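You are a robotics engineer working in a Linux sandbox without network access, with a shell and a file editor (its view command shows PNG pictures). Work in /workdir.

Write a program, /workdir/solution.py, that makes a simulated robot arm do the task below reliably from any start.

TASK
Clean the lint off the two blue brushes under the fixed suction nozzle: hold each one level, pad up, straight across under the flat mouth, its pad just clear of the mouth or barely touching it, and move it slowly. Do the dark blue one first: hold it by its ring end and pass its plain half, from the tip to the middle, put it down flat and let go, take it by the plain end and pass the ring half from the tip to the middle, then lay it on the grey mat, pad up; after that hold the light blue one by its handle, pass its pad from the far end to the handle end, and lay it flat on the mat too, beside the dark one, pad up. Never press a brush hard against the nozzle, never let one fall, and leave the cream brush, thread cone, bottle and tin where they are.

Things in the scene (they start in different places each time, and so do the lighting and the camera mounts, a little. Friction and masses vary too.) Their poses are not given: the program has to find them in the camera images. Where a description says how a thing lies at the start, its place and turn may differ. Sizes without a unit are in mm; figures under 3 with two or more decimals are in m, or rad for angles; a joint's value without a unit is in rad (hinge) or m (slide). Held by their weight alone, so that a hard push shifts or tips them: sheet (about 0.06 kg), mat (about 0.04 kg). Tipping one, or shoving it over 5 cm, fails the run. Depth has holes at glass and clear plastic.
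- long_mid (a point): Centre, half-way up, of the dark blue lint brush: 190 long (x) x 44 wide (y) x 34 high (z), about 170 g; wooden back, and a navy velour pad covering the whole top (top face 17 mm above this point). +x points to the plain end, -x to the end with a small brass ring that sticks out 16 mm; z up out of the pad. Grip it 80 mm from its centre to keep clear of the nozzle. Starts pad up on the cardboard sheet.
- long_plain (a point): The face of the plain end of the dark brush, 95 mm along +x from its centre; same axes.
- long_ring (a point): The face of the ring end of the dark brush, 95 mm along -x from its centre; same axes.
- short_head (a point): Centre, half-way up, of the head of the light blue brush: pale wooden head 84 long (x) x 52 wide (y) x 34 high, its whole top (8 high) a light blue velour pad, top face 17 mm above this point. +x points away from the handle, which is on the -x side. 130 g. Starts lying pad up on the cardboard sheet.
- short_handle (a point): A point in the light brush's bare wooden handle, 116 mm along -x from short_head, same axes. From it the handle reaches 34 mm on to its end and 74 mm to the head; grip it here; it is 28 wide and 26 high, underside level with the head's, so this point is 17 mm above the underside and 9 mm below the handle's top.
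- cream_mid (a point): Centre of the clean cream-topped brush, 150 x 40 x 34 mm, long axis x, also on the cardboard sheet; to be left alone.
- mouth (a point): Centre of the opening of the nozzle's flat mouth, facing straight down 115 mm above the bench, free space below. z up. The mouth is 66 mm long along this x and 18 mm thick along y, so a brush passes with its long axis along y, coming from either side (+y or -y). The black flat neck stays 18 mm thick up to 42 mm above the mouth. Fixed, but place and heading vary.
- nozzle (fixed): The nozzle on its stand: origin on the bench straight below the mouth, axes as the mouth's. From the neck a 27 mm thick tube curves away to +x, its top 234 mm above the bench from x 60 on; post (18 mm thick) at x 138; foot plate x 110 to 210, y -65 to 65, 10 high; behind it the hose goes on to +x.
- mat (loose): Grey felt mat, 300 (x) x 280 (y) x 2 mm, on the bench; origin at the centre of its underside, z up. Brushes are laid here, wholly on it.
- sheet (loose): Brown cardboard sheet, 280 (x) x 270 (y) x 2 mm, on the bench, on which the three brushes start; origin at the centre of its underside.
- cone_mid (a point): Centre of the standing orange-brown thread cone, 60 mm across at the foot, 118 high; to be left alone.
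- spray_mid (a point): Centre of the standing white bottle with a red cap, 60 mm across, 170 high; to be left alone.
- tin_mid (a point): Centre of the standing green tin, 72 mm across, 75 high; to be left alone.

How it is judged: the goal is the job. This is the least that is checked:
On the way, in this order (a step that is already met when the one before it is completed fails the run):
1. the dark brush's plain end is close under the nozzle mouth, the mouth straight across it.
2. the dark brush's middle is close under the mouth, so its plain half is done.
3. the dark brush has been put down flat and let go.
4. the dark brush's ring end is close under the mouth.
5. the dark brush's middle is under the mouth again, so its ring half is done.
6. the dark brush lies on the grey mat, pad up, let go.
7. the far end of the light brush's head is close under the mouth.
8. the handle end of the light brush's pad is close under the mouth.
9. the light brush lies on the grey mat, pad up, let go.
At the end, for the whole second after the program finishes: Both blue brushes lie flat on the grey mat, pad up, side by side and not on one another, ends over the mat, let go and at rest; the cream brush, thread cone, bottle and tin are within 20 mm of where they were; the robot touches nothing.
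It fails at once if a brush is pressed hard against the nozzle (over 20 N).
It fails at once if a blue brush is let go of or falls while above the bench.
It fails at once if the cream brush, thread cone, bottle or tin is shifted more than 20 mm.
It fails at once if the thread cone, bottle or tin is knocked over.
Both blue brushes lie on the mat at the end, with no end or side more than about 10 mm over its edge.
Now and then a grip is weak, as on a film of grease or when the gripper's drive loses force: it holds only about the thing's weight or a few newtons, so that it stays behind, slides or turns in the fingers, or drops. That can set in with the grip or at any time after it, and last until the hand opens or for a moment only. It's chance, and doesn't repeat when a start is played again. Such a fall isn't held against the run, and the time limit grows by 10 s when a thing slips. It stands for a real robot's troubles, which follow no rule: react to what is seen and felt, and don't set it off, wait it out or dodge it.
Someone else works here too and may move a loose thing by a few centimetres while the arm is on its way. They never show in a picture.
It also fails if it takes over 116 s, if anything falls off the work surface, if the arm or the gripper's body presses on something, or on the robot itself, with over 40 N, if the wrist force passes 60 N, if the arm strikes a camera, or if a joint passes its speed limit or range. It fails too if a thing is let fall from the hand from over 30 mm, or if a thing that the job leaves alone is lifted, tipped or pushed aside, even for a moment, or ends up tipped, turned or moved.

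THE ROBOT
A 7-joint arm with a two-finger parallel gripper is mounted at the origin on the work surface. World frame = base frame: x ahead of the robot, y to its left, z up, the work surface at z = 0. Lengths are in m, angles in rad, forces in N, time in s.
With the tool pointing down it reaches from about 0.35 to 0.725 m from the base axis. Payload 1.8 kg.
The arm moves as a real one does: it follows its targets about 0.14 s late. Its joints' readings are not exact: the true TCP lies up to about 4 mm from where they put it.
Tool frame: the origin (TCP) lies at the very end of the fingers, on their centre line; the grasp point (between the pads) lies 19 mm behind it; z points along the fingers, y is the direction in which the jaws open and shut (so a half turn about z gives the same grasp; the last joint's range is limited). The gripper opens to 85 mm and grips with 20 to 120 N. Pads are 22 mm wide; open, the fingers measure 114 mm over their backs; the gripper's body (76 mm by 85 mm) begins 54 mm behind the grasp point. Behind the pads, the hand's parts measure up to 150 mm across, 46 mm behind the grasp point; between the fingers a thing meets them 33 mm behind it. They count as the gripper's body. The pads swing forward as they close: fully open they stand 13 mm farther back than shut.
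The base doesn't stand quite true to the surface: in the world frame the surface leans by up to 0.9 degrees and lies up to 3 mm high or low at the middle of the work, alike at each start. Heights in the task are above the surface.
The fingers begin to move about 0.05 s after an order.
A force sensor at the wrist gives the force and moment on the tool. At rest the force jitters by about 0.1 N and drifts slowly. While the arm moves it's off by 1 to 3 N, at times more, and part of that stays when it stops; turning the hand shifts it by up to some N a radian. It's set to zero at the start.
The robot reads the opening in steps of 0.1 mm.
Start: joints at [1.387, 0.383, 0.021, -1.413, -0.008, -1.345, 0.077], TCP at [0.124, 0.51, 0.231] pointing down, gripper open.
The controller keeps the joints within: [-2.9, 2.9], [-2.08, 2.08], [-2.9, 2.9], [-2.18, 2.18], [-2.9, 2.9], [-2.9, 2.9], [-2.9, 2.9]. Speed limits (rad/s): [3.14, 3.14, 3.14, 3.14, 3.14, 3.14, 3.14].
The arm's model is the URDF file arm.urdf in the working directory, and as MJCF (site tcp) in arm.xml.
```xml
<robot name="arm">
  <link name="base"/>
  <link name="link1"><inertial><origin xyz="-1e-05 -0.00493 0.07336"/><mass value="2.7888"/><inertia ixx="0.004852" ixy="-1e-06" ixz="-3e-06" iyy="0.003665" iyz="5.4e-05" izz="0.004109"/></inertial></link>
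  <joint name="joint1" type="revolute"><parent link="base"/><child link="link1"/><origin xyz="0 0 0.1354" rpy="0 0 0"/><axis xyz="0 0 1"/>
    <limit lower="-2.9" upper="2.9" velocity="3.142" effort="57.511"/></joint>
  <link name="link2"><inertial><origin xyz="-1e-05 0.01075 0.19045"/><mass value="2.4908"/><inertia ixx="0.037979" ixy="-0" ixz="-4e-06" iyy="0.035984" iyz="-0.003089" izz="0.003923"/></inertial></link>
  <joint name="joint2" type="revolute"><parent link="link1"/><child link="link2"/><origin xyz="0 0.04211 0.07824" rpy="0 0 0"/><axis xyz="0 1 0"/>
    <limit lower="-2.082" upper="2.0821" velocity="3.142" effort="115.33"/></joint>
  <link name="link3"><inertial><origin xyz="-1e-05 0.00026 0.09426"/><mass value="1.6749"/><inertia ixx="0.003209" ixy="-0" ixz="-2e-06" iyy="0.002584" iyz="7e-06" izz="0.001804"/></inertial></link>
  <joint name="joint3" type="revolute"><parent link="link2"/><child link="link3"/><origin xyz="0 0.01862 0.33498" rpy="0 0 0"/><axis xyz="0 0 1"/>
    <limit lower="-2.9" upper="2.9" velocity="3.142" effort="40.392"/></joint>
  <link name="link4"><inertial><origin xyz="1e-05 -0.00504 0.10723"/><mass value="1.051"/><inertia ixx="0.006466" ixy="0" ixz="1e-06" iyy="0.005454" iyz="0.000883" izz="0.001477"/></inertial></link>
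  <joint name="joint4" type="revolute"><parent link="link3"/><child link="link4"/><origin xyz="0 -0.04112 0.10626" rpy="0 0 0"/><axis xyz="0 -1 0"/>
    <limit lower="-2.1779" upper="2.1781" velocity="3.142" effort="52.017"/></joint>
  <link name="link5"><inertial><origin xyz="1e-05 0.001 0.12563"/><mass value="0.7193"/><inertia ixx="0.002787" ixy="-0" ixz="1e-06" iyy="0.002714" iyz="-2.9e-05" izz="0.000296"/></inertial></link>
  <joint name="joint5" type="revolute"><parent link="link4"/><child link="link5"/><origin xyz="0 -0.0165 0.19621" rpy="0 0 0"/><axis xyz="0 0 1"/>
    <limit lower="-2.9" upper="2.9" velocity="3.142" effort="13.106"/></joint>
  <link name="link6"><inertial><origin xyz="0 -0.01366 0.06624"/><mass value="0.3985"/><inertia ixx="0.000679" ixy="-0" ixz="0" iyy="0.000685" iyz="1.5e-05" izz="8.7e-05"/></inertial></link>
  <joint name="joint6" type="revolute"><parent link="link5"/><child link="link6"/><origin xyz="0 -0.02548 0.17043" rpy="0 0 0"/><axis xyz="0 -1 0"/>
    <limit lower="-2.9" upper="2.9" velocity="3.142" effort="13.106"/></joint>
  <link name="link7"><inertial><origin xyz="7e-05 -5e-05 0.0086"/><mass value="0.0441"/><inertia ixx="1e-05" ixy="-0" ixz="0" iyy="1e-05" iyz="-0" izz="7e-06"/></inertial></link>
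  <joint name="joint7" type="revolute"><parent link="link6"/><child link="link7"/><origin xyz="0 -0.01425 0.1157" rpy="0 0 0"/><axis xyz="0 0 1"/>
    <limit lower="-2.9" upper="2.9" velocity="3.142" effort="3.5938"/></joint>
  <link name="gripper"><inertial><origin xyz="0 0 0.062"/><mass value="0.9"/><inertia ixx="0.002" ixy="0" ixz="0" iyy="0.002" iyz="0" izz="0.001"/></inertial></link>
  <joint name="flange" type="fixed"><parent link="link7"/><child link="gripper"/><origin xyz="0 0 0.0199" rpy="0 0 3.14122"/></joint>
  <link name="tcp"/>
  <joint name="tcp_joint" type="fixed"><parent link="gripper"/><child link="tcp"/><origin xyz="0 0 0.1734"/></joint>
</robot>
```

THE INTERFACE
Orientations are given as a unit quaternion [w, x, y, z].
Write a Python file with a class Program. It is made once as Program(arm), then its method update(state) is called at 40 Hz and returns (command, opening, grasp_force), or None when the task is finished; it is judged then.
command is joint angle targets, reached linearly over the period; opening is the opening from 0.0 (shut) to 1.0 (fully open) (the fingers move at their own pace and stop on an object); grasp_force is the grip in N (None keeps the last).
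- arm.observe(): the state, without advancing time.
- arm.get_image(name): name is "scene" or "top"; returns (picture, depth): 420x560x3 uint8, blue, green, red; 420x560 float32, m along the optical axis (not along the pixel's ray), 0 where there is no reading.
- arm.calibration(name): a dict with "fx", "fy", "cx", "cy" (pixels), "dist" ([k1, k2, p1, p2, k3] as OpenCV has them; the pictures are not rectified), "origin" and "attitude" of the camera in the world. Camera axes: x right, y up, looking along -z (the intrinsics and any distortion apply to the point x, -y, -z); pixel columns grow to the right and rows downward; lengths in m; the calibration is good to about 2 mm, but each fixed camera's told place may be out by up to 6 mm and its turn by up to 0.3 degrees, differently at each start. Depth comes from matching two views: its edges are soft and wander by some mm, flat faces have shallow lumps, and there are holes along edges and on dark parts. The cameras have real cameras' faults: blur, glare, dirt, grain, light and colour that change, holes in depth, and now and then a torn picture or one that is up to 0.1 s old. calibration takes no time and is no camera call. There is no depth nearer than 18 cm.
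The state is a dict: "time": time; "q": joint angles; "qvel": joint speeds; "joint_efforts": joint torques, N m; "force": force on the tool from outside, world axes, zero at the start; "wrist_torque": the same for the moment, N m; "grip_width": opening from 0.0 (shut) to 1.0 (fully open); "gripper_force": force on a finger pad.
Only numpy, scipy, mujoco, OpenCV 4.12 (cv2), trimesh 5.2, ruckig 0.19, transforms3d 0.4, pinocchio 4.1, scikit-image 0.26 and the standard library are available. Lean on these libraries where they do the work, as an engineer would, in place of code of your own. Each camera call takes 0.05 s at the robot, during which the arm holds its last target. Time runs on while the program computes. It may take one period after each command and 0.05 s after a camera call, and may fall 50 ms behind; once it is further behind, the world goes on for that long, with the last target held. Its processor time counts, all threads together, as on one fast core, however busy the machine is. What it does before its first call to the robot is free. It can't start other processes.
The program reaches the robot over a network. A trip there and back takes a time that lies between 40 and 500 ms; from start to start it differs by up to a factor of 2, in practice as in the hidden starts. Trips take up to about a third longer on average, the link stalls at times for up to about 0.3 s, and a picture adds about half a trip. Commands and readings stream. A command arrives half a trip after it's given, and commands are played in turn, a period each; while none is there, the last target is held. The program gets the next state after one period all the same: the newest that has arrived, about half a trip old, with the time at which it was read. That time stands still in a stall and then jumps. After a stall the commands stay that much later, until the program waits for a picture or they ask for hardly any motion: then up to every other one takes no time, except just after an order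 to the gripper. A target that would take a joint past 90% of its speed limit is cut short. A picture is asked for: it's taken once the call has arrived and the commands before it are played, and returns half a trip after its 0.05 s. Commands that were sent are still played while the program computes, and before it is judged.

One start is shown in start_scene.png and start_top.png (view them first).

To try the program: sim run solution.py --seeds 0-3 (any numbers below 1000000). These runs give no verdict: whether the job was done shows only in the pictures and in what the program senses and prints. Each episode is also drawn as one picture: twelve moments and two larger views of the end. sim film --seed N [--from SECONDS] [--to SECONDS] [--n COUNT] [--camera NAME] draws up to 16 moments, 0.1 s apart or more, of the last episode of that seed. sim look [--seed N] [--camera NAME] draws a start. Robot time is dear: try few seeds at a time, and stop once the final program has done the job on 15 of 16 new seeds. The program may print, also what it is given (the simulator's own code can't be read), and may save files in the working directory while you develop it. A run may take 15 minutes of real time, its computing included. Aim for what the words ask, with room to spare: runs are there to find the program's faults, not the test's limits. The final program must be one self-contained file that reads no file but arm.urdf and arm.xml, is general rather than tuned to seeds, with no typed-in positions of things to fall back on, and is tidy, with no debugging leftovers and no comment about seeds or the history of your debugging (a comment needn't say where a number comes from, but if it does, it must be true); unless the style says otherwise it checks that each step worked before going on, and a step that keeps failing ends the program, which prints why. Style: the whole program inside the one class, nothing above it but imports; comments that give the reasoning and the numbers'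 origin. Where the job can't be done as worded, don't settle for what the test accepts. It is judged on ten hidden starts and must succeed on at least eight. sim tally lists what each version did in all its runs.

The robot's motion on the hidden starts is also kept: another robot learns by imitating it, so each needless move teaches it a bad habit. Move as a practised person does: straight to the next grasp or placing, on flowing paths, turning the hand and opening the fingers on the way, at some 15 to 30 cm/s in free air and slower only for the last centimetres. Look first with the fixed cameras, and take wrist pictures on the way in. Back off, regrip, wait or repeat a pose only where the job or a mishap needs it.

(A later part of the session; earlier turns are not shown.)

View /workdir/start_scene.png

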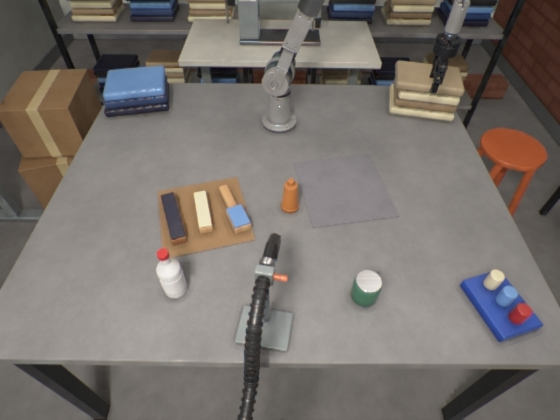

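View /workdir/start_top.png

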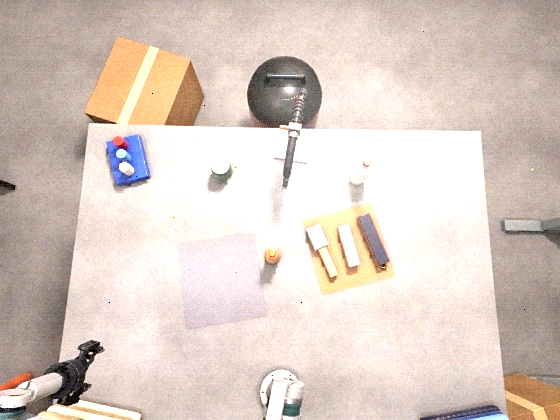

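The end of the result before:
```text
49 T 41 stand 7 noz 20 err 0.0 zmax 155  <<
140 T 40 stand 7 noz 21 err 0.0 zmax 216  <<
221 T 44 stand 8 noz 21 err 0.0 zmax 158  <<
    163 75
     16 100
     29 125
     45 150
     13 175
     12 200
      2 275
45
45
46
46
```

```bash
cd /workdir; cat dev/head.py dev/init.py dev/vision.py dev/motion.py dev/job.py | grep -v '#DBG' | grep -v 'self\.fit = ' | grep -v 'self.lines' | cat -s > solution.py; wc -l solution.py; awk 'length>100{print FILENAME": "FNR}' solution.py; sed -n 1,470p solution.py
```

```bash
cd /workdir; sed -n '/-- the job/,$p' solution.py
```

```text
1436 solution.py
solution.py: 1175
import itertools
from collections import Counter, deque
from types import SimpleNamespace

import cv2
import mujoco
import numpy as np
from scipy import ndimage, optimize
from scipy.interpolate import BSpline
from scipy.spatial import KDTree
from scipy.spatial.transform import Rotation

class Program:
    """Passes the two blue brushes under the suction nozzle and lays them on the mat.

    Everything is worked out in the bench frame (z = 0 on the bench), in m, rad, N and s.
    A hand pose is [x, y, z, yaw, pitch] of the TCP, the pitch being about the jaws' axis;
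    poses of things are 4x4 matrices. The job is one generator that yields a command per tick.
    """

    class Failure(Exception):
        """The job cannot go on; the text says why."""

    class Mishap(Exception):
        """A step went wrong in a way that starting it again may cure."""

    TICK = 0.025

    # The base's lean is part of the installation and the same at every start. These are the
    # mean of the bench planes that the two cameras measure: slopes along x and y, and the
    # height under the base. One start's own planes scatter by 4 mm, too much to grasp by.
    BENCH_SLOPE = (0.0158, -0.0015)
    BENCH_HEIGHT = -0.0075

    # Sizes from the task. A brush is a list of boxes (x from, x to, width, height), pad first,
    # in a frame at the middle of the pad's underside.
    SHAPES = {
        "dark": [(-0.095, 0.095, 0.044, 0.034)],
        "light": [(-0.042, 0.042, 0.052, 0.034), (-0.150, -0.042, 0.028, 0.026)],
        "cream": [(-0.075, 0.075, 0.040, 0.034)],
    }
    BRUSH_HEIGHT = 0.034
    MOUTH_HEIGHT = 0.115
    MAT_SIZE = (0.300, 0.280)
    LAYER = 0.002  # thickness of both the mat and the sheet

    # Where the dark brush is held by its ring end and by its plain end, and the light one.
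    # The light one's handle is taken 4 mm beyond the point named, for room at the nozzle.
    RING_GRIP, PLAIN_GRIP, HANDLE_GRIP = -0.080, 0.080, -0.120
    GRIP_DEPTH = 0.006  # TCP above the brush's underside: more than the arm's 4 mm of error
    GRIP_FORCE = 100.0  # held at one end, a brush twists the pads with up to 0.14 N m
    JAW_SPAN = 0.085
    HOVER = 0.045  # lift that takes the fingertips well over a lying brush

    PAD_GAP = 0.003  # pad to mouth in a pass: just clear, given about 1 mm of error
    PASS_SPEED = 0.03
    RUN_UPS = (0.028, 0.004)  # tip to the mouth's centre before a pass; the long one shows the tip
    RUN_UP_DROP = 0.005  # and this much lower, until the pad's height has been measured
    OVERRUN = 0.004  # a pass goes this far beyond its mark, to cover errors along the brush

    SPEED, ACCELERATION = 0.26, 0.7
    TURN_LEVER = 0.17  # a turn counts as the way made by a held brush's tip
    MARGIN = 0.028  # room sought around obstacles; the lagging arm cuts corners by some mm
    SPACING = 0.085  # between the brushes' axes on the mat: leaves room for an open finger
    BUMP, NOZZLE_BUMP = 28.0, 9.0  # wrist forces that stop a move; gripping alone gives 14 N
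    ATTEMPTS = 4

    def __init__(self, arm):
        self.arm = arm
        self.model = mujoco.MjModel.from_xml_path("arm.xml")
        self.data = mujoco.MjData(self.model)
        self.bench = np.eye(4)
        self.bench[:3, :3] = Rotation.from_rotvec(
            [self.BENCH_SLOPE[1], -self.BENCH_SLOPE[0], 0]).as_matrix()
        self.bench[2, 3] = self.BENCH_HEIGHT
        self.cameras = {name: self.make_camera(name) for name in ("scene", "top")}
        self.lying = {}  # poses of the brushes that are not in the hand
        self.held = None
        self.lost = None  # a brush to be sought, and its last known pose
        self.gap = self.JAW_SPAN  # the opening asked for, in m
        self.passes = [("dark", self.RING_GRIP), ("dark", self.PLAIN_GRIP),
                       ("light", self.HANDLE_GRIP)]  # still to be done
        self.force_limit = self.BUMP
        self.recovering = False
        self.readings, self.read_at = deque(maxlen=10), None
        self.trail = deque(maxlen=30)  # the latest targets, to back off along
        self.q = self.pose = None
        self.steps = self.job()

    def update(self, state):
        self.state = state
        if self.q is None:
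            self.q = np.array(state["q"], float)
            self.pose = self.pose_of(self.hand_at(self.q))
        self.feel()
        try:
            next(self.steps)
        except StopIteration:
            return None
        except self.Failure as failure:
            print(f"Giving up: {failure}")
            return None
        return self.q.copy(), self.gap / self.JAW_SPAN, self.GRIP_FORCE

    def say(self, text):
        print(f"{self.state['time']:6.1f} s  {text}")

    # ------------------------------------------------------------------ geometry

    @staticmethod
    def frame(x, y, z, yaw=0.0, pitch=0.0):
        c, s, cp, sp = np.cos(yaw), np.sin(yaw), np.cos(pitch), np.sin(pitch)
        return np.array([[c * cp, -s, c * sp, x], [s * cp, c, s * sp, y],
                         [-sp, 0.0, cp, z], [0.0, 0.0, 0.0, 1.0]])

    @staticmethod
    def apply(frame, points):
        return np.asarray(points) @ frame[:3, :3].T + frame[:3, 3]

    @staticmethod
    def heading(frame):
        """Yaw of a frame, read from its y axis, which stays level however it is pitched."""
        return np.arctan2(-frame[0, 1], frame[1, 1])

    @staticmethod
    def wrap(angle):
        return (angle + np.pi) % (2 * np.pi) - np.pi

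    @staticmethod
    def grid(xs, ys, z):
        x, y = np.meshgrid(xs, ys, indexing="ij")
        return np.dstack([x, y, np.full_like(x, z)])

    # ------------------------------------------------------------------ cameras

    def make_camera(self, name):
        cal = self.arm.calibration(name)
        matrix = np.array([[cal["fx"], 0, cal["cx"]], [0, cal["fy"], cal["cy"]], [0, 0, 1.0]])
        pixels = np.dstack(np.meshgrid(np.arange(560.0), np.arange(420.0)))
        rays = cv2.undistortPoints(pixels.reshape(-1, 1, 2), matrix, np.asarray(cal["dist"]))
        pose = np.eye(4)
        pose[:3, :3] = Rotation.from_quat(np.roll(cal["attitude"], -1)).as_matrix() * [1, -1, -1]
        pose[:3, 3] = cal["origin"]
        return SimpleNamespace(
            name=name, matrix=matrix, dist=np.asarray(cal["dist"]),
            rays=np.dstack([rays.reshape(420, 560, 2), np.ones((420, 560))]),
            pose=np.linalg.inv(self.bench) @ pose)

    def picture(self, name):
        """A view: the colours, and each pixel's height above the bench (NaN in holes)."""
        image, depth = self.arm.get_image(name)
        view = SimpleNamespace(camera=self.cameras[name], image=image,
                               depth=np.where(depth > 0, depth, np.nan))
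        self.measure_heights(view)
        return view

    @staticmethod
    def measure_heights(view):
        pose = view.camera.pose
        view.height = (pose[2, 3] + view.camera.rays @ pose[2, :3] * view.depth).astype(np.float32)

    def cloud(self, view, mask):
        return self.apply(view.camera.pose, view.camera.rays[mask] * view.depth[mask][:, None])

    @staticmethod
    def project(camera, points):
        """Pixels of bench-frame points (cv2.projectPoints is slow, as it adds a Jacobian)."""
        p = (points - camera.pose[:3, 3]) @ camera.pose[:3, :3]
        x, y = p[..., 0] / p[..., 2], p[..., 1] / p[..., 2]
        k1, k2, p1, p2, k3 = camera.dist
        r = x * x + y * y
        gain = 1 + r * (k1 + r * (k2 + r * k3))
        u = x * gain + 2 * p1 * x * y + p2 * (r + 2 * x * x)
        v = y * gain + 2 * p2 * x * y + p1 * (r + 2 * y * y)
        m = camera.matrix
        return np.stack([m[0, 0] * u + m[0, 2], m[1, 1] * v + m[1, 2]], -1).astype(np.float32)

    def sample(self, view, layer, points):
        """Values of an image-sized layer where a 2-D array of points appears in the view."""
        return cv2.remap(layer, self.project(view.camera, points), None, cv2.INTER_LINEAR)

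    def level_camera(self, view):
        """Removes the camera's errors of tilt and height: the bench must come out at z = 0."""
        mask = np.abs(view.height) < 0.03
        mask[::2] = mask[:, ::2] = False
        p = self.cloud(view, mask)
        p = p[(p[:, 0] > 0.0) & (np.hypot(p[:, 0], p[:, 1]) < 0.95)]
        terms = np.c_[p[:, :2], np.ones(len(p))]
        keep = np.ones(len(p), bool)
        for band in (0.012, 0.008, 0.006, 0.006):
            plane = np.linalg.lstsq(terms[keep], p[keep, 2], rcond=None)[0]
            keep = np.abs(terms @ plane - p[:, 2]) < band
        pose = view.camera.pose
        pose[:3, :3] = Rotation.from_rotvec([-plane[1], plane[0], 0]).as_matrix() @ pose[:3, :3]
        pose[2, 3] -= plane @ [pose[0, 3], pose[1, 3], 1]
        self.measure_heights(view)

    # ------------------------------------------------------------------ finding the brushes

    @staticmethod
    def evidence(view, top):
        """+1 where a pixel shows something about `top` high, -1 bench, 0 hidden or a hole.

        Depth edges are soft, so the true outline is where the height has fallen by half.
        """
        # The soft edges of higher things pass through that height too; they count as hidden.
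        higher = cv2.dilate((view.height > top + 0.02).astype(np.uint8), np.ones((3, 3), np.uint8))
        seen = (higher == 0) & np.isfinite(view.height)
        value = np.clip((view.height - top / 2) / (0.35 * top), -1, 1)
        return np.where(seen, value, 0).astype(np.float32)

    def solid_map(self, view, xs, ys, base=LAYER):
        """A plan of the evidence for things as high as a lying brush.

        A column is empty if the camera sees past its top or past its lower part; so judged,
        a thing's near face does not stretch it towards a slanting camera.
        """
        top = base + self.BRUSH_HEIGHT
        layer = self.evidence(view, top)
        return np.minimum(self.sample(view, layer, self.grid(xs, ys, top)),
                          self.sample(view, layer, self.grid(xs, ys, top / 2)))

    def align_cameras(self, scene, top):
        """Shifts both cameras half-way to where their plans of the brushes agree."""
        cell, slack = 0.002, 12
        xs, ys = np.arange(0.2, 0.8, cell), np.arange(-0.55, 0.55, cell)
        a, b = (np.maximum(self.solid_map(view, xs, ys), 0) for view in (scene, top))
        match = cv2.matchTemplate(a, b[slack:-slack, slack:-slack], cv2.TM_CCORR)
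        peak = ndimage.center_of_mass(np.maximum(match - 0.96 * match.max(), 0))
        shift = (np.array(peak) - slack) * cell / 2
        scene.camera.pose[:2, 3] -= shift
        top.camera.pose[:2, 3] += shift

    def outside(self, name, x, y):
        """How far points lie outside a brush's footprint (negative inside)."""
        return np.min([np.maximum(np.maximum(a - x, x - b), np.abs(y) - width / 2)
                       for a, b, width, _ in self.SHAPES[name]], axis=0)

    def fit_outline(self, views, name, pose):
        """Slides and turns a brush's pose until its outline agrees best with the views.

        Returns the pose, the agreement (1 is perfect) and the share of the outline seen.
        Columns are judged as in solid_map.
        """
        p = self.grid(np.arange(-0.1605, 0.11, 0.003), np.arange(-0.0375, 0.04, 0.003), 0.0)
        p = p.reshape(-1, 3)
        margin = self.outside(name, p[:, 0], p[:, 1])
        p, margin = p[np.abs(margin) < 0.007], margin[np.abs(margin) < 0.007]
        weight = -np.clip(margin / 0.003, -1, 1)
        top = pose[2, 3] + self.BRUSH_HEIGHT
        columns = np.stack([p, p])
        columns[0, :, 2] = np.where(p[:, 0] < self.SHAPES[name][0][0] - 0.007,
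                                    self.SHAPES[name][-1][3], self.BRUSH_HEIGHT)
        columns[1, :, 2] = max(0.0, top / 2 - pose[2, 3])
        layers = [self.evidence(view, top) for view in views]

        def moved(step):
            shift = self.frame(*pose[:3, 3]) @ self.frame(step[0], step[1], 0, step[2] / 0.08)
            return shift @ self.frame(*-pose[:3, 3]) @ pose

        def votes(step):
            points = self.apply(moved(step), columns)
            return np.array([weight * self.sample(view, layer, points).min(0)
                             for view, layer in zip(views, layers)])

        def misfit(step):
            # Agreement earns little, or a hidden end would be drawn out into the open.
            v = votes(step)
            return 30 * step @ step - np.mean(np.where(v < 0, 2 * v, 0.2 * v))

        step = optimize.minimize(
            misfit, np.zeros(3), method="Nelder-Mead",
            options=dict(initial_simplex=np.vstack([np.zeros(3), 0.004 * np.eye(3)]),
                         xatol=2e-4, fatol=1e-3, maxfev=90)).x
        v = votes(step)
        return moved(step), v.sum() / (np.abs(v).sum() + 1e-9), np.mean(np.abs(v).max(0) > 0.1)

    def find_brush(self, views, name, near=None, base=LAYER, least=0.7):
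        """The pose of a lying brush, or None; sought everywhere, or about the pose `near`.

        The three are told apart by shape, since glare can turn even the navy pad white.
        """
        cell, half, reach = 0.004, 41, 0.06
        if near is None:
            xs, ys = np.arange(0.05, 0.95, cell), np.arange(-0.70, 0.70, cell)
            yaws = np.arange(0, 2 * np.pi if name == "light" else np.pi, 0.12) - np.pi / 2
        else:
            span = np.arange(-reach - half * cell, reach + (half + 1) * cell, cell)
            xs, ys = near[0, 3] + span, near[1, 3] + span
            yaws = self.heading(near) + np.arange(-0.5, 0.51, 0.1)
        solid = np.clip(sum(self.solid_map(view, xs, ys, base) for view in views), -1, 1)
        for other, pose in self.lying.items():
            if other != name and near is None:
                local = self.apply(np.linalg.inv(pose), self.grid(xs, ys, 0.0))
                solid[self.outside(other, local[..., 0], local[..., 1]) < 0.003] = 0
        x, y = np.mgrid[-half:half + 1, -half:half + 1] * cell
        best = (-np.inf,)
        for yaw in yaws:
            c, s = np.cos(yaw), np.sin(yaw)
            margin = self.outside(name, c * x + s * y, c * y - s * x)
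            template = (margin < 0) * 1.0 - ((margin > 0.002) & (margin < 0.014))
            score = cv2.matchTemplate(solid, template.astype(np.float32), cv2.TM_CCORR)
            i, j = np.unravel_index(score.argmax(), score.shape)
            best = max(best, (score[i, j], xs[i + half], ys[j + half], yaw))
        pose, agreement, seen = self.fit_outline(
            views, name, self.frame(best[1], best[2], base, best[3]))
        if near is not None:  # it has moved only if the new place fits clearly better
            stayed = self.fit_outline(views, name, near)
            if stayed[1] > max(agreement - 0.03, least) and stayed[2] > 0.12:
                return stayed[0]
        return pose if agreement > least and seen > 0.3 else None

    def find_fallen(self, views, name):
        """The pose of a brush that has fallen, perhaps onto another one, or None."""
        blocks = self.obstacles(without=name)
        for view in views:  # the known things are blanked out
            raised = (view.height > 0.012) & (view.height < 0.11)
            known = self.distance(self.cloud(view, raised), blocks).min(1) < 0.006
            view.height[tuple(np.argwhere(raised)[known].T)] = np.nan
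        for base in (self.LAYER, 0.018, 0.036):
            pose = self.find_brush(views, name, base=base, least=0.55)
            if pose is not None:
                break
        else:
            return None
        back, front, width, _ = self.SHAPES[name][0]
        p = self.apply(np.linalg.inv(pose), np.vstack(
            [self.cloud(view, (view.height > 0.022) & (view.height < 0.11)) for view in views]))
        p = p[(p[:, 0] > back + 0.01) & (p[:, 0] < front - 0.01) & (np.abs(p[:, 1]) < width / 4)]
        if len(p) < 30:
            return None
        dx, dz, x, z = cv2.fitLine(p[:, ::2].astype(np.float32), cv2.DIST_L1, 0, 1e-4, 1e-4).ravel()
        rise, pitch = z - x * dz / dx - self.BRUSH_HEIGHT, -np.arctan(dz / dx)
        if abs(pose[2, 3] + rise - self.LAYER) < 0.005:  # it lies flat
            return self.frame(*pose[:2, 3], self.LAYER, self.heading(pose))
        return pose @ self.frame(0, 0, rise, 0, pitch)

    def pad_is_up(self, scene, name, pose):
        """The pads are blue, or grey in glare; all the other faces are wood, which is reddish."""
        back, front, width, height = self.SHAPES[name][0]
        points = self.apply(pose, self.grid(np.linspace(back + 0.015, front - 0.015, 20),
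                                            np.linspace(-0.008, 0.008, 5), height))
        colour = self.sample(scene, scene.image, points).astype(float)
        return np.mean((colour[..., 2] - colour[..., 0]) / (colour.sum(2) + 30) > 0.08) < 0.7

    def pad_offsets(self, views, name, pose):
        """Per view, how far the measured surface lies above the pad of a brush at `pose`.

        Returns the x of the points probed and the offsets. They keep 10 mm inside the pad,
        where the soft edges do not reach, and clear of the fingers.
        """
        back, front, width, height = self.SHAPES[name][0]
        xs = np.arange(back + 0.011, front - 0.010, 0.003)
        xs = xs[np.abs(xs - self.held.at) > 0.03]
        points = self.apply(pose, self.grid(
            xs, np.linspace(0.011 - width / 2, width / 2 - 0.011, 7), height))
        offsets = []
        for view in views:
            ray = points - view.camera.pose[:3, 3]
            ratio = self.sample(view, view.depth, points) / (ray @ view.camera.pose[:3, 2])
            offsets.append((ratio - 1) * (ray @ pose[:3, 2]))
        return np.broadcast_to(xs[:, None], np.shape(offsets)), np.array(offsets)

    def see_held(self, views, slipped=False):
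        """The pose of the brush in the hand, or None if it cannot be made out.

        A brush that has `slipped` may have slid down the fingers as well as turned in them.
        """
        name, at = self.held.name, self.held.at
        expected = self.frame(*self.pose) @ self.held.grip
        pivot = self.frame(at, 0, 0.02)
        forward = np.copysign(1, -at)
        tip = self.SHAPES[name][0][int(forward > 0)]

        def swung(pose, rise, pitch):
            return pose @ pivot @ self.frame(0, 0, rise, 0, pitch) @ np.linalg.inv(pivot)

        # It turns about the jaws' axis, its free end sinking. At the right angle the cameras
        # see a surface just in front of its centre line, and never past that line.
        xs = np.linspace(at + 0.03 * forward, tip - 0.008 * forward, 25)
        angles = forward * np.arange(-0.1, 1.75, 0.025)
        lines = np.array([self.apply(swung(expected, 0, angle), self.grid(xs, [0.0], 0.014)[:, 0])
                          for angle in angles])
        score = -1.0 * (lines[..., 2].min(1) < 0.004)
        for view in views:
            camera = view.camera.pose
            cover = (lines - camera[:3, 3]) @ camera[:3, 2] - self.sample(view, view.depth, lines)
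            raised = self.sample(view, view.height, lines) > 0.008
            hits = ((cover > 0) & (cover < 0.045) & raised) * 1.0 - (cover < -0.008)
            score += hits.mean(1) / len(views)
        if score.max() < 0.1:
            return None
        likely = angles[score > score.max() - 0.15]
        if np.abs(likely).min() > 0.55:  # so steep that the pad is seen too obliquely to fit
            return swung(expected, 0, np.median(likely))
        # The pad itself then gives the exact angle.
        nearby = angles[(angles > likely.min() - 0.15) & (angles < likely.max() + 0.15)]
        poses = [swung(expected, rise, angle) for angle in nearby[np.abs(nearby) < 0.7]
                 for rise in (np.arange(0, -0.025, -0.004) if slipped else [0])]
        hits = [np.nansum(np.maximum(1 - (self.pad_offsets(views, name, pose)[1] / 0.005) ** 2, 0))
                for pose in poses]
        if max(hits) < 30:
            return None
        pose = poses[np.argmax(hits)]
        for refit in (True, False):
            for band in (0.008, 0.005):
                xs, offsets = self.pad_offsets(views, name, pose)
                good = np.abs(offsets) < band
                # The lumps in the depth leave the pad's mean height good to under 1 mm but its
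                # slope only to about 1 degree. The fingers' height is known better than that,
                # so it enters as one more measurement.
                hand_error = np.linalg.solve(pose, expected @ pivot)[2, 3] - pivot[2, 3]
                terms = np.c_[np.ones(good.sum()), at - xs[good]]
                trust = np.sqrt((0.01 if slipped else 0.1) * good.sum())
                rise, pitch = np.linalg.lstsq(
                    np.vstack([terms, [trust, 0]]), np.r_[offsets[good], trust * hand_error],
                    rcond=None)[0]
                pose = swung(pose, rise, pitch)
            if refit:
                # The jaws fix the heading better than the outline does; only the shift is used.
                fitted, agreement, _ = self.fit_outline(views, name, pose)
                if agreement > 0.6:
                    pose[:2, 3] = fitted[:2, 3]
        return pose

    # ------------------------------------------------------------------ finding the rest

    def orient_dark(self, top, pose, expected):
        """Turns the dark brush's pose end for end if need be, so that the ring is at -x.

        The ring is a pixel thick and gets lost in glare, so the expected way round stands
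        unless the view from above plainly shows otherwise. Edges and shadows run straight
        across an end; only the ring varies across it.
        """
        about = self.frame(0, 0, 0, np.pi)
        if pose[:2, 0] @ expected[:2, 0] < 0:
            pose = pose @ about
        grey = cv2.cvtColor(top.image, cv2.COLOR_BGR2GRAY).astype(np.float32)
        contrast = []
        for end in (-1, 1):
            patch = self.sample(top, grey, self.apply(pose, self.grid(
                end * np.arange(0.100, 0.111, 0.002), np.linspace(-0.018, 0.018, 19), 0.015)))
            patch = cv2.blur(patch + patch[:, ::-1], (1, 3)) / 2
            contrast.append((patch - patch.mean(1, keepdims=True)).std())
        return pose @ about if contrast[1] > max(12.0, 3 * contrast[0]) else pose

    def find_nozzle(self, views):
        """The nozzle's pose, or None. Tube and hose arch in one upright plane."""
        lines = []
        for view in views:
            p = self.cloud(view, (view.height > 0.185) & (view.height < 0.26))
            p = p[(p[:, 0] > 0.3) & (p[:, 0] < 1.0) & (np.abs(p[:, 1]) < 0.45), :2]
            if len(p) < 100:
                return None
            p = p.astype(np.float32)
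            line = cv2.fitLine(p, cv2.DIST_HUBER, 0.01, 1e-4, 1e-4).ravel()
            for _ in range(2):  # without the clamp's knob, which sticks out on one side
                close = np.abs((p - line[2:]) @ [-line[1], line[0]]) < 0.02
                line = cv2.fitLine(p[close], cv2.DIST_L2, 0, 1e-4, 1e-4).ravel()
            lines.append([*line[2:], np.arctan(line[1] / line[0])])
        x, y, yaw = np.mean(lines, axis=0)
        axis = self.frame(x, y, 0, yaw)
        # The black neck gives poor depth, so the mouth is placed along that plane by the foot
        # plate (centre at x = 160 mm) and by the orange knob over the post (x = 138 mm), which
        # the two cameras together put 216 mm high and 26 to 46 mm to the left.
        along = np.arange(-0.13, 0.13, 0.001)
        flanks = np.r_[np.linspace(-0.055, -0.02, 8), np.linspace(0.02, 0.055, 8)]
        guesses = []
        for view in views:
            plate = np.where(view.height < 0.025, np.clip(view.height / 0.005 - 1, -1, 1), 0)
```

```text
    # ------------------------------------------------------------------ the job

    def look(self):
        return [self.picture("scene"), self.picture("top")]

    def survey(self):
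        """Finds everything before the arm sets off; a torn picture is simply taken again."""
        for _ in range(self.ATTEMPTS):
            views = self.look()
            for view in views:
                self.level_camera(view)
            self.align_cameras(*views)
            self.lying = {}
            for name in ("light", "dark", "cream"):
                pose = self.find_brush(views, name)
                if pose is not None:
                    self.lying[name] = pose
            self.nozzle, self.mat = self.find_nozzle(views), self.find_mat(views)
            missing = [f"{name} brush" for name in self.SHAPES if name not in self.lying]
            missing += [name for name in ("nozzle", "mat") if getattr(self, name) is None]
            if not missing:
                break
            yield
        else:
            raise self.Failure("cannot find the " + " or the ".join(missing))
        self.fixed = self.nozzle_blocks() + self.find_standing(views)
        # The brushes are laid out alike, so the ring is expected at the handle's end.
        self.lying["dark"] = self.orient_dark(views[1], self.lying["dark"], self.lying["light"])

    def has_moved(self, name, pose):
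        """A look past the hand is good to about 6 mm, so smaller shifts are not believed."""
        ends = [[self.SHAPES[name][-1][0], 0, 0], [self.SHAPES[name][0][1], 0, 0]]
        return np.abs(self.apply(pose, ends) - self.apply(self.lying[name], ends)).max() > 0.008

    def relocate(self, *names):
        """Looks at lying brushes again, as someone may have moved them; returns the views."""
        views = [self.picture("scene")]
        for name in names:
            before = self.lying[name]
            if before[2, 3] > 2 * self.LAYER:  # it rests on another brush; just measured
                continue
            pose = self.find_brush(views, name, before)
            if len(views) == 1 and (pose is None or self.has_moved(name, pose)):
                views.append(self.picture("top"))
                pose = self.find_brush(views, name, before)
                self.refit(views, set(self.lying) - set(names))  # they may have moved with it
            if pose is None:
                self.lost = name, before
                raise self.Mishap(f"the {name} brush is not where it was")
            if self.has_moved(name, pose):
                self.lying[name] = pose
        return views

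    def track_mat(self, views):
        """Follows the mat if someone has moved it, and with it any brush that lies there."""
        mat = self.find_mat(views, self.mat)
        if mat is not self.mat:
            self.refit(views, [name for name, pose in self.lying.items()
                               if self.mat_margin(name, pose) > -0.05])
            self.mat = mat

    def refit(self, views, names):
        """Updates those of the named brushes that can be seen."""
        for name in names:
            pose = self.find_brush(views, name, self.lying[name])
            if pose is not None and self.has_moved(name, pose):
                self.lying[name] = pose

    def is_laid(self, name):
        """Flat and wholly on the mat; the dark one with room beside it, the light one there."""
        pose = self.lying.get(name)
        if pose is None or pose[2, 3] > 2 * self.LAYER or self.mat_margin(name, pose) < 0.005:
            return False
        places = self.beside(self.lying["dark"])
        if name == "dark":
            return max(self.mat_margin("light", place) for place in places) > 0.008
        return any(np.linalg.norm(place[:2, 3] - pose[:2, 3]) < 0.04
                   and place[:2, 0] @ pose[:2, 0] > np.cos(0.2) for place in places)

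    def next_step(self):
        """The brush to handle next, and its grip point if it is due for a pass; None if done."""
        pending = dict(reversed(self.passes))
        for name in ("dark", "light"):
            if name in pending or not self.is_laid(name):
                return name, pending.get(name)
        return None

    def pick(self, name, at, flip):
        """Takes a lying brush at the point `at` along it, unless the last look changes the plan."""
        step = self.next_step()
        width, gap = self.width_at(name, at), self.jaw_room(name, at)[1]
        up = np.array([0, 0, self.HOVER, 0, 0])
        hover = self.grasp_pose(name, at, flip) + up
        if self.way(self.pose, hover) > 0.002:
            yield from self.follow(self.route(hover, max(gap, self.gap), 0.01), gap=gap)
        self.gap = gap
        if name == "light":  # the dark one must be lying on the mat before the light one's turn
            self.track_mat(self.relocate("light", "dark"))
        else:
            self.relocate(name)
        grasp = self.grasp_pose(name, at, flip)
        if (self.next_step() != step or self.way(hover, grasp + up) > 0.02
                or self.jaw_room(name, at)[0] < 0.0):
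            return
        yield from self.follow(self.through(grasp + 0.7 * up, grasp), 0.15, gentle=0.22)
        unloaded = self.felt(10)
        self.gap = 0.0
        for _ in range(50):
            yield from self.pause(self.TICK)
            if self.opening() < width + 0.003 and self.state["gripper_force"] > 0.6 * self.GRIP_FORCE:
                break
        else:
            self.gap, self.lost = gap, (name, self.lying[name])
            raise self.Mishap(f"the fingers did not get a firm hold of the {name} brush")
        self.held = SimpleNamespace(
            name=name, at=at, width=width, grip=self.nominal_grip(at, flip), unloaded=unloaded,
            lifted_at=grasp[2] + 0.008, airborne=0, opening=None, moment=None, slack=0, slips=0)
        del self.lying[name]

    def measure_held(self, views):
        """The held brush's pose and by how much its tip is off the expected height.

        A surprise is confirmed by new pictures, since one may have been torn.
        """
        held = self.held
        expected = self.frame(*self.pose) @ held.grip
        tip = [self.SHAPES[held.name][0][int(held.at < 0)], 0, self.BRUSH_HEIGHT]
        for second in (False, True):
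            seen = self.see_held(views, slipped=second)
            if seen is None:
                error = np.inf
            else:
                error = abs(self.apply(seen, tip)[2] - self.apply(expected, tip)[2])
            if error < 0.005 or second:
                return seen, error
            views = self.look()

    def accept(self, seen):
        """Takes over the brush's measured pose, if leaning the hand a little can level it."""
        if seen is None:
            return False
        held = self.held
        grip = np.linalg.solve(self.frame(*self.pose), seen)
        slid = np.linalg.inv(grip)[2, 3] - self.GRIP_DEPTH
        if grip[2, 2] < np.cos(0.22) or slid > 0.007:
            return False
        held.grip = grip
        return True

    def clean(self, line):
        """Brings the held brush to the nozzle, measures how it lies, and passes it."""
        held = self.held
        waiting, *passing = self.pass_poses(held.name, held.at, line)
        path = self.route(self.holding(waiting, held.grip), held.width)
        for _ in range(2):
            yield from self.follow(path)
            yield from self.arrive()
            seen, error = self.measure_held(self.look())
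            if not self.accept(seen):
                raise self.Mishap(f"the {held.name} brush is not level in the fingers")
            if error < 0.008:
                break
            held.slips += 1
            path = self.through(self.holding(waiting, held.grip))  # a big correction is checked
        self.force_limit = self.NOZZLE_BUMP
        yield from self.follow(self.through(*(self.holding(pose, held.grip) for pose in passing)),
                               self.PASS_SPEED)
        self.force_limit = self.BUMP
        views = [self.picture("scene")]
        if self.measure_held(views)[1] > 0.005:
            raise self.Mishap(f"the {held.name} brush sank during its pass")
        self.track_mat(views)

    def release(self, pose):
        """Lets go of the brush, which lies at `pose`."""
        held, self.held = self.held, None
        self.lying[held.name] = pose
        self.gap = held.width + 0.02
        for _ in range(80):
            yield from self.pause(self.TICK)
            if self.opening() > held.width + 0.006:
                return
        raise self.Failure("the fingers do not open")

    def touch_down(self):
        """Sinks by small steps until the brush's weight is no longer all on the hand."""
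        for _ in range(6):
            arrived = 0
            for _ in range(40):
                above = self.hand_at(self.state["q"])[2, 3] - self.pose[2]
                load = self.felt(3)[2] - self.held.unloaded[2]  # hanging: -1.2 to -2.2 N
                if load > (-0.4 if above < 0.002 else 4.0):
                    return
                arrived += above < 0.0004
                if arrived > 3:
                    break
                yield from self.pause(self.TICK)
            yield from self.follow(self.through(self.pose - [0, 0, 0.0015, 0, 0]))
        raise self.Mishap(f"the {self.held.name} brush does not meet the mat")

    def lay(self, regrip):
        """Lays the held brush on the mat and lets go."""
        held = self.held
        _, goal, spot = self.choose_spot(held.name, held.at, held.grip, self.pose, regrip)
        goal[2] += 0.002 if held.slips else 0  # less sure now; each mm too deep presses with 6 N
        held.lifted_at = goal[2] + 0.02
        yield from self.follow(self.route(goal, held.width, 0.04), gentle=0.22)
        yield from self.touch_down()
        yield from self.release(spot)

    def stand_clear(self, height):
        """Moves the empty hand to a free place nearby, at least `height` up."""
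        spheres = self.spheres(self.gap)
        goals = np.array([self.pose + [x, y, 0, 0, 0] for x in (0, -0.06, 0.06)
                          for y in (0, -0.06, 0.06)])
        goals[:, 2], goals[:, 4] = max(height, self.pose[2]), 0
        cost = self.hazard(goals, spheres, self.obstacles()) + self.way(self.pose, goals)
        if self.way(self.pose, goals[cost.argmin()]) > 0.002:
            yield from self.follow(self.route(goals[cost.argmin()], self.gap))

    # ------------------------------------------------------------------ mishaps

    def set_down(self, seen):
        """Lays down a brush that hangs askew: tip first, then arcing back and down about it.

        The hand leans along for the first half radian, as the grip may be firm again; any more
        and the brush has to turn back in the fingers.
        """
        held = self.held
        name, forward = held.name, np.copysign(1, -held.at)
        hand = self.frame(*self.pose)
        grasp_point = self.apply(hand, [0, 0, 0.019])
        at, pivot = held.at, self.GRIP_DEPTH + 0.019  # that point, in the brush
        length = abs(self.SHAPES[name][0][int(forward > 0)] - at)
        if seen is None:  # it will have swung until its tip met the bench or it hung straight
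            droop = np.arcsin(np.clip((self.pose[2] - 0.008) / length, 0, 1))
        else:
            droop = max(np.arctan2(-forward * seen[2, 0], seen[2, 2]), 0.0)
            pivot = max(pivot, self.apply(np.linalg.inv(seen), grasp_point)[2])
        yaw = self.heading(hand @ held.grip)
        facing = forward * np.sign(held.grip[0, 0])  # +1 if the tip lies along the hand's +x
        angles = np.linspace(droop, 0, 20)
        back = length * np.cos(angles) - pivot * np.sin(angles)
        pitch = (self.pose[4] - facing * np.minimum(droop - angles, 0.5)).clip(-0.5, 0.5)
        shift = facing * (back[0] - back) - 0.019 * np.sin(pitch)
        arc = np.c_[grasp_point[:2] + np.outer(shift, hand[:2, 0] / np.linalg.norm(hand[:2, 0])),
                    self.LAYER + 0.002 + length * np.sin(angles) + pivot * np.cos(angles)
                    - 0.019 * np.cos(pitch), np.full(20, self.pose[3]), pitch]

        def grip_at(i):  # the brush in the hand's frame, at one pose of the arc
            point = self.apply(self.frame(*arc[i]), [0, 0, 0.019])
            brush = self.frame(*point, yaw, forward * angles[i]) @ self.frame(-at, 0, -pivot)
            return np.linalg.solve(self.frame(*arc[i]), brush)

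        # The nearest place where it can lie free, reached without brushing anything.
        offsets = self.grid(*[np.arange(-10, 11) * 0.02] * 2, 0.0).reshape(-1, 3)
        offsets = np.c_[offsets, np.zeros((len(offsets), 2))]
        blocks = self.obstacles()
        cost = 2 * self.way(0, offsets) + np.max([self.hazard(
            arc[i] + offsets, self.spheres(held.width + 0.02, name, grip_at(i)), blocks)
            for i in (7, 14, 19)], axis=0)
        best = np.argsort(cost)[:80]
        hanging = self.spheres(held.width, name, grip_at(0))
        level = np.r_[0, 0, max(arc[0, 2] - self.pose[2], 0), 0, 0]
        cost = cost[best] + [self.hazard(self.pose + level + np.outer(np.arange(1, 9) / 8, offset),
                                         hanging, blocks).max() for offset in offsets[best]]
        offset = offsets[best[cost.argmin()]]
        arc[:, 2] = np.minimum(arc[:, 2], max(self.pose[2], arc[-1, 2]))
        for _ in self.follow(self.through(self.pose + offset, *(arc + offset)), 0.12, gentle=0.8):
            yield
            if self.is_empty() or np.linalg.norm(self.felt(3)[:3]) > 16:  # turning takes 8 to 14 N
                break
        else:
            self.lost = None
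        yield from self.pause(0.2)
        pose = self.frame(*self.pose) @ grip_at(19)
        if self.is_empty():
            self.lost = name, pose
        else:
            yield from self.release(self.frame(*pose[:2, 3], self.LAYER, yaw))

    def recover(self):
        """Gets back to a known state: a brush held firmly and level, or all of them lying."""
        self.recovering, self.force_limit = True, self.BUMP
        trail = list(self.trail)
        if np.linalg.norm(self.felt(3)[:3]) > self.NOZZLE_BUMP - 1:
            yield from self.follow(self.through(*trail[::-1], trail[0] + [0, 0, 0.003 * (
                trail[0][2] < 0.05), 0, 0]), 0.1)
        held = self.held
        if held:
            self.lost = held.name, self.frame(*trail[0]) @ held.grip
            yield from self.arrive()
            if not self.is_empty():
                seen = self.see_held(self.look(), slipped=True)
                yield from self.pause(self.TICK)
                held.slips += 1
                # A brush that touches the bench may only be propped up by it.
                aloft = self.pose[2] > 0.055
                if (aloft and held.slips < 3 and not self.is_empty() and not self.is_weak()
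                        and self.accept(seen)):
                    self.lost, held.airborne = None, 0
                    held.moment = self.felt(8)[3] * np.sign(held.grip[0, 3])
                elif not self.is_empty():
                    yield from self.set_down(seen)
            if self.held and self.is_empty():
                self.held, self.gap = None, held.width + 0.02
        if self.lost:
            yield from self.find_lost()
        self.recovering = False

    def find_lost(self):
        name, before = self.lost
        for height in (0.08, 0.16):
            yield from self.stand_clear(height)
            yield from self.pause(0.15)
            views = self.look()
            self.refit(views, set(self.lying) - {name})  # it may have knocked them
            pose = self.find_fallen(views, name)
            if pose is not None:
                break
        else:
            raise self.Failure(f"cannot find the {name} brush any more")
        if not self.pad_is_up(views[0], name, pose):
            raise self.Failure(f"the {name} brush has not come to lie pad up")
        if name == "dark":
            pose = self.orient_dark(views[1], pose, before)
        self.lying[name], self.lost = pose, None

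    # ------------------------------------------------------------------ the sequence

    def handle(self, name, due):
        """Takes a brush, passes it if it is `due` for a pass by that point, and lays it down."""
        following = dict(reversed(self.passes[1:])).get(name) if due else None
        if self.held:  # carrying on after a scare
            at, line = self.held.at, None
            if at == due:
                line = min((cost + self.way(self.pose, first), line) for cost, line, first, _
                           in self.pass_options(name, at, self.held.grip))[1]
        else:
            # Only to move it, any point will do; that also frees a point that is hemmed in.
            points = [due] if due else []
            points += (0.0, 0.04, -0.04, 0.08, -0.08) if name == "dark" else (-0.065, -0.12, 0.0)
            at = next((at for at in points if self.jaw_room(name, at)[0] > 0.003), None)
            if at is None:
                raise self.Failure(f"there is no room for the fingers at the {name} brush")
            flip, line = self.choose_hold(name, at, at == due, following if at == due else due)
            yield from self.pick(name, at, flip)
            if not self.held:
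                return
        if at == due:
            yield from self.clean(line)
            self.passes.pop(0)
            self.say(f"passed the {name} brush, held {at * 1000:+.0f} mm from its pad's middle")
        yield from self.lay(following if at == due else due)

    def job(self):
        yield from self.survey()
        tries = Counter()
        while step := self.next_step():
            tries[step] += 1
            if tries[step] > 2 * self.ATTEMPTS:
                raise self.Failure(f"the {step[0]} brush's step keeps going wrong")
            try:
                yield from self.handle(*step)
                if not self.next_step():
                    yield from self.stand_clear(0.08)
                    self.track_mat(self.relocate("dark", "light"))
            except self.Mishap as mishap:
                self.say(str(mishap))
                yield from self.recover()
        self.say("both brushes are cleaned and lie on the mat")
```

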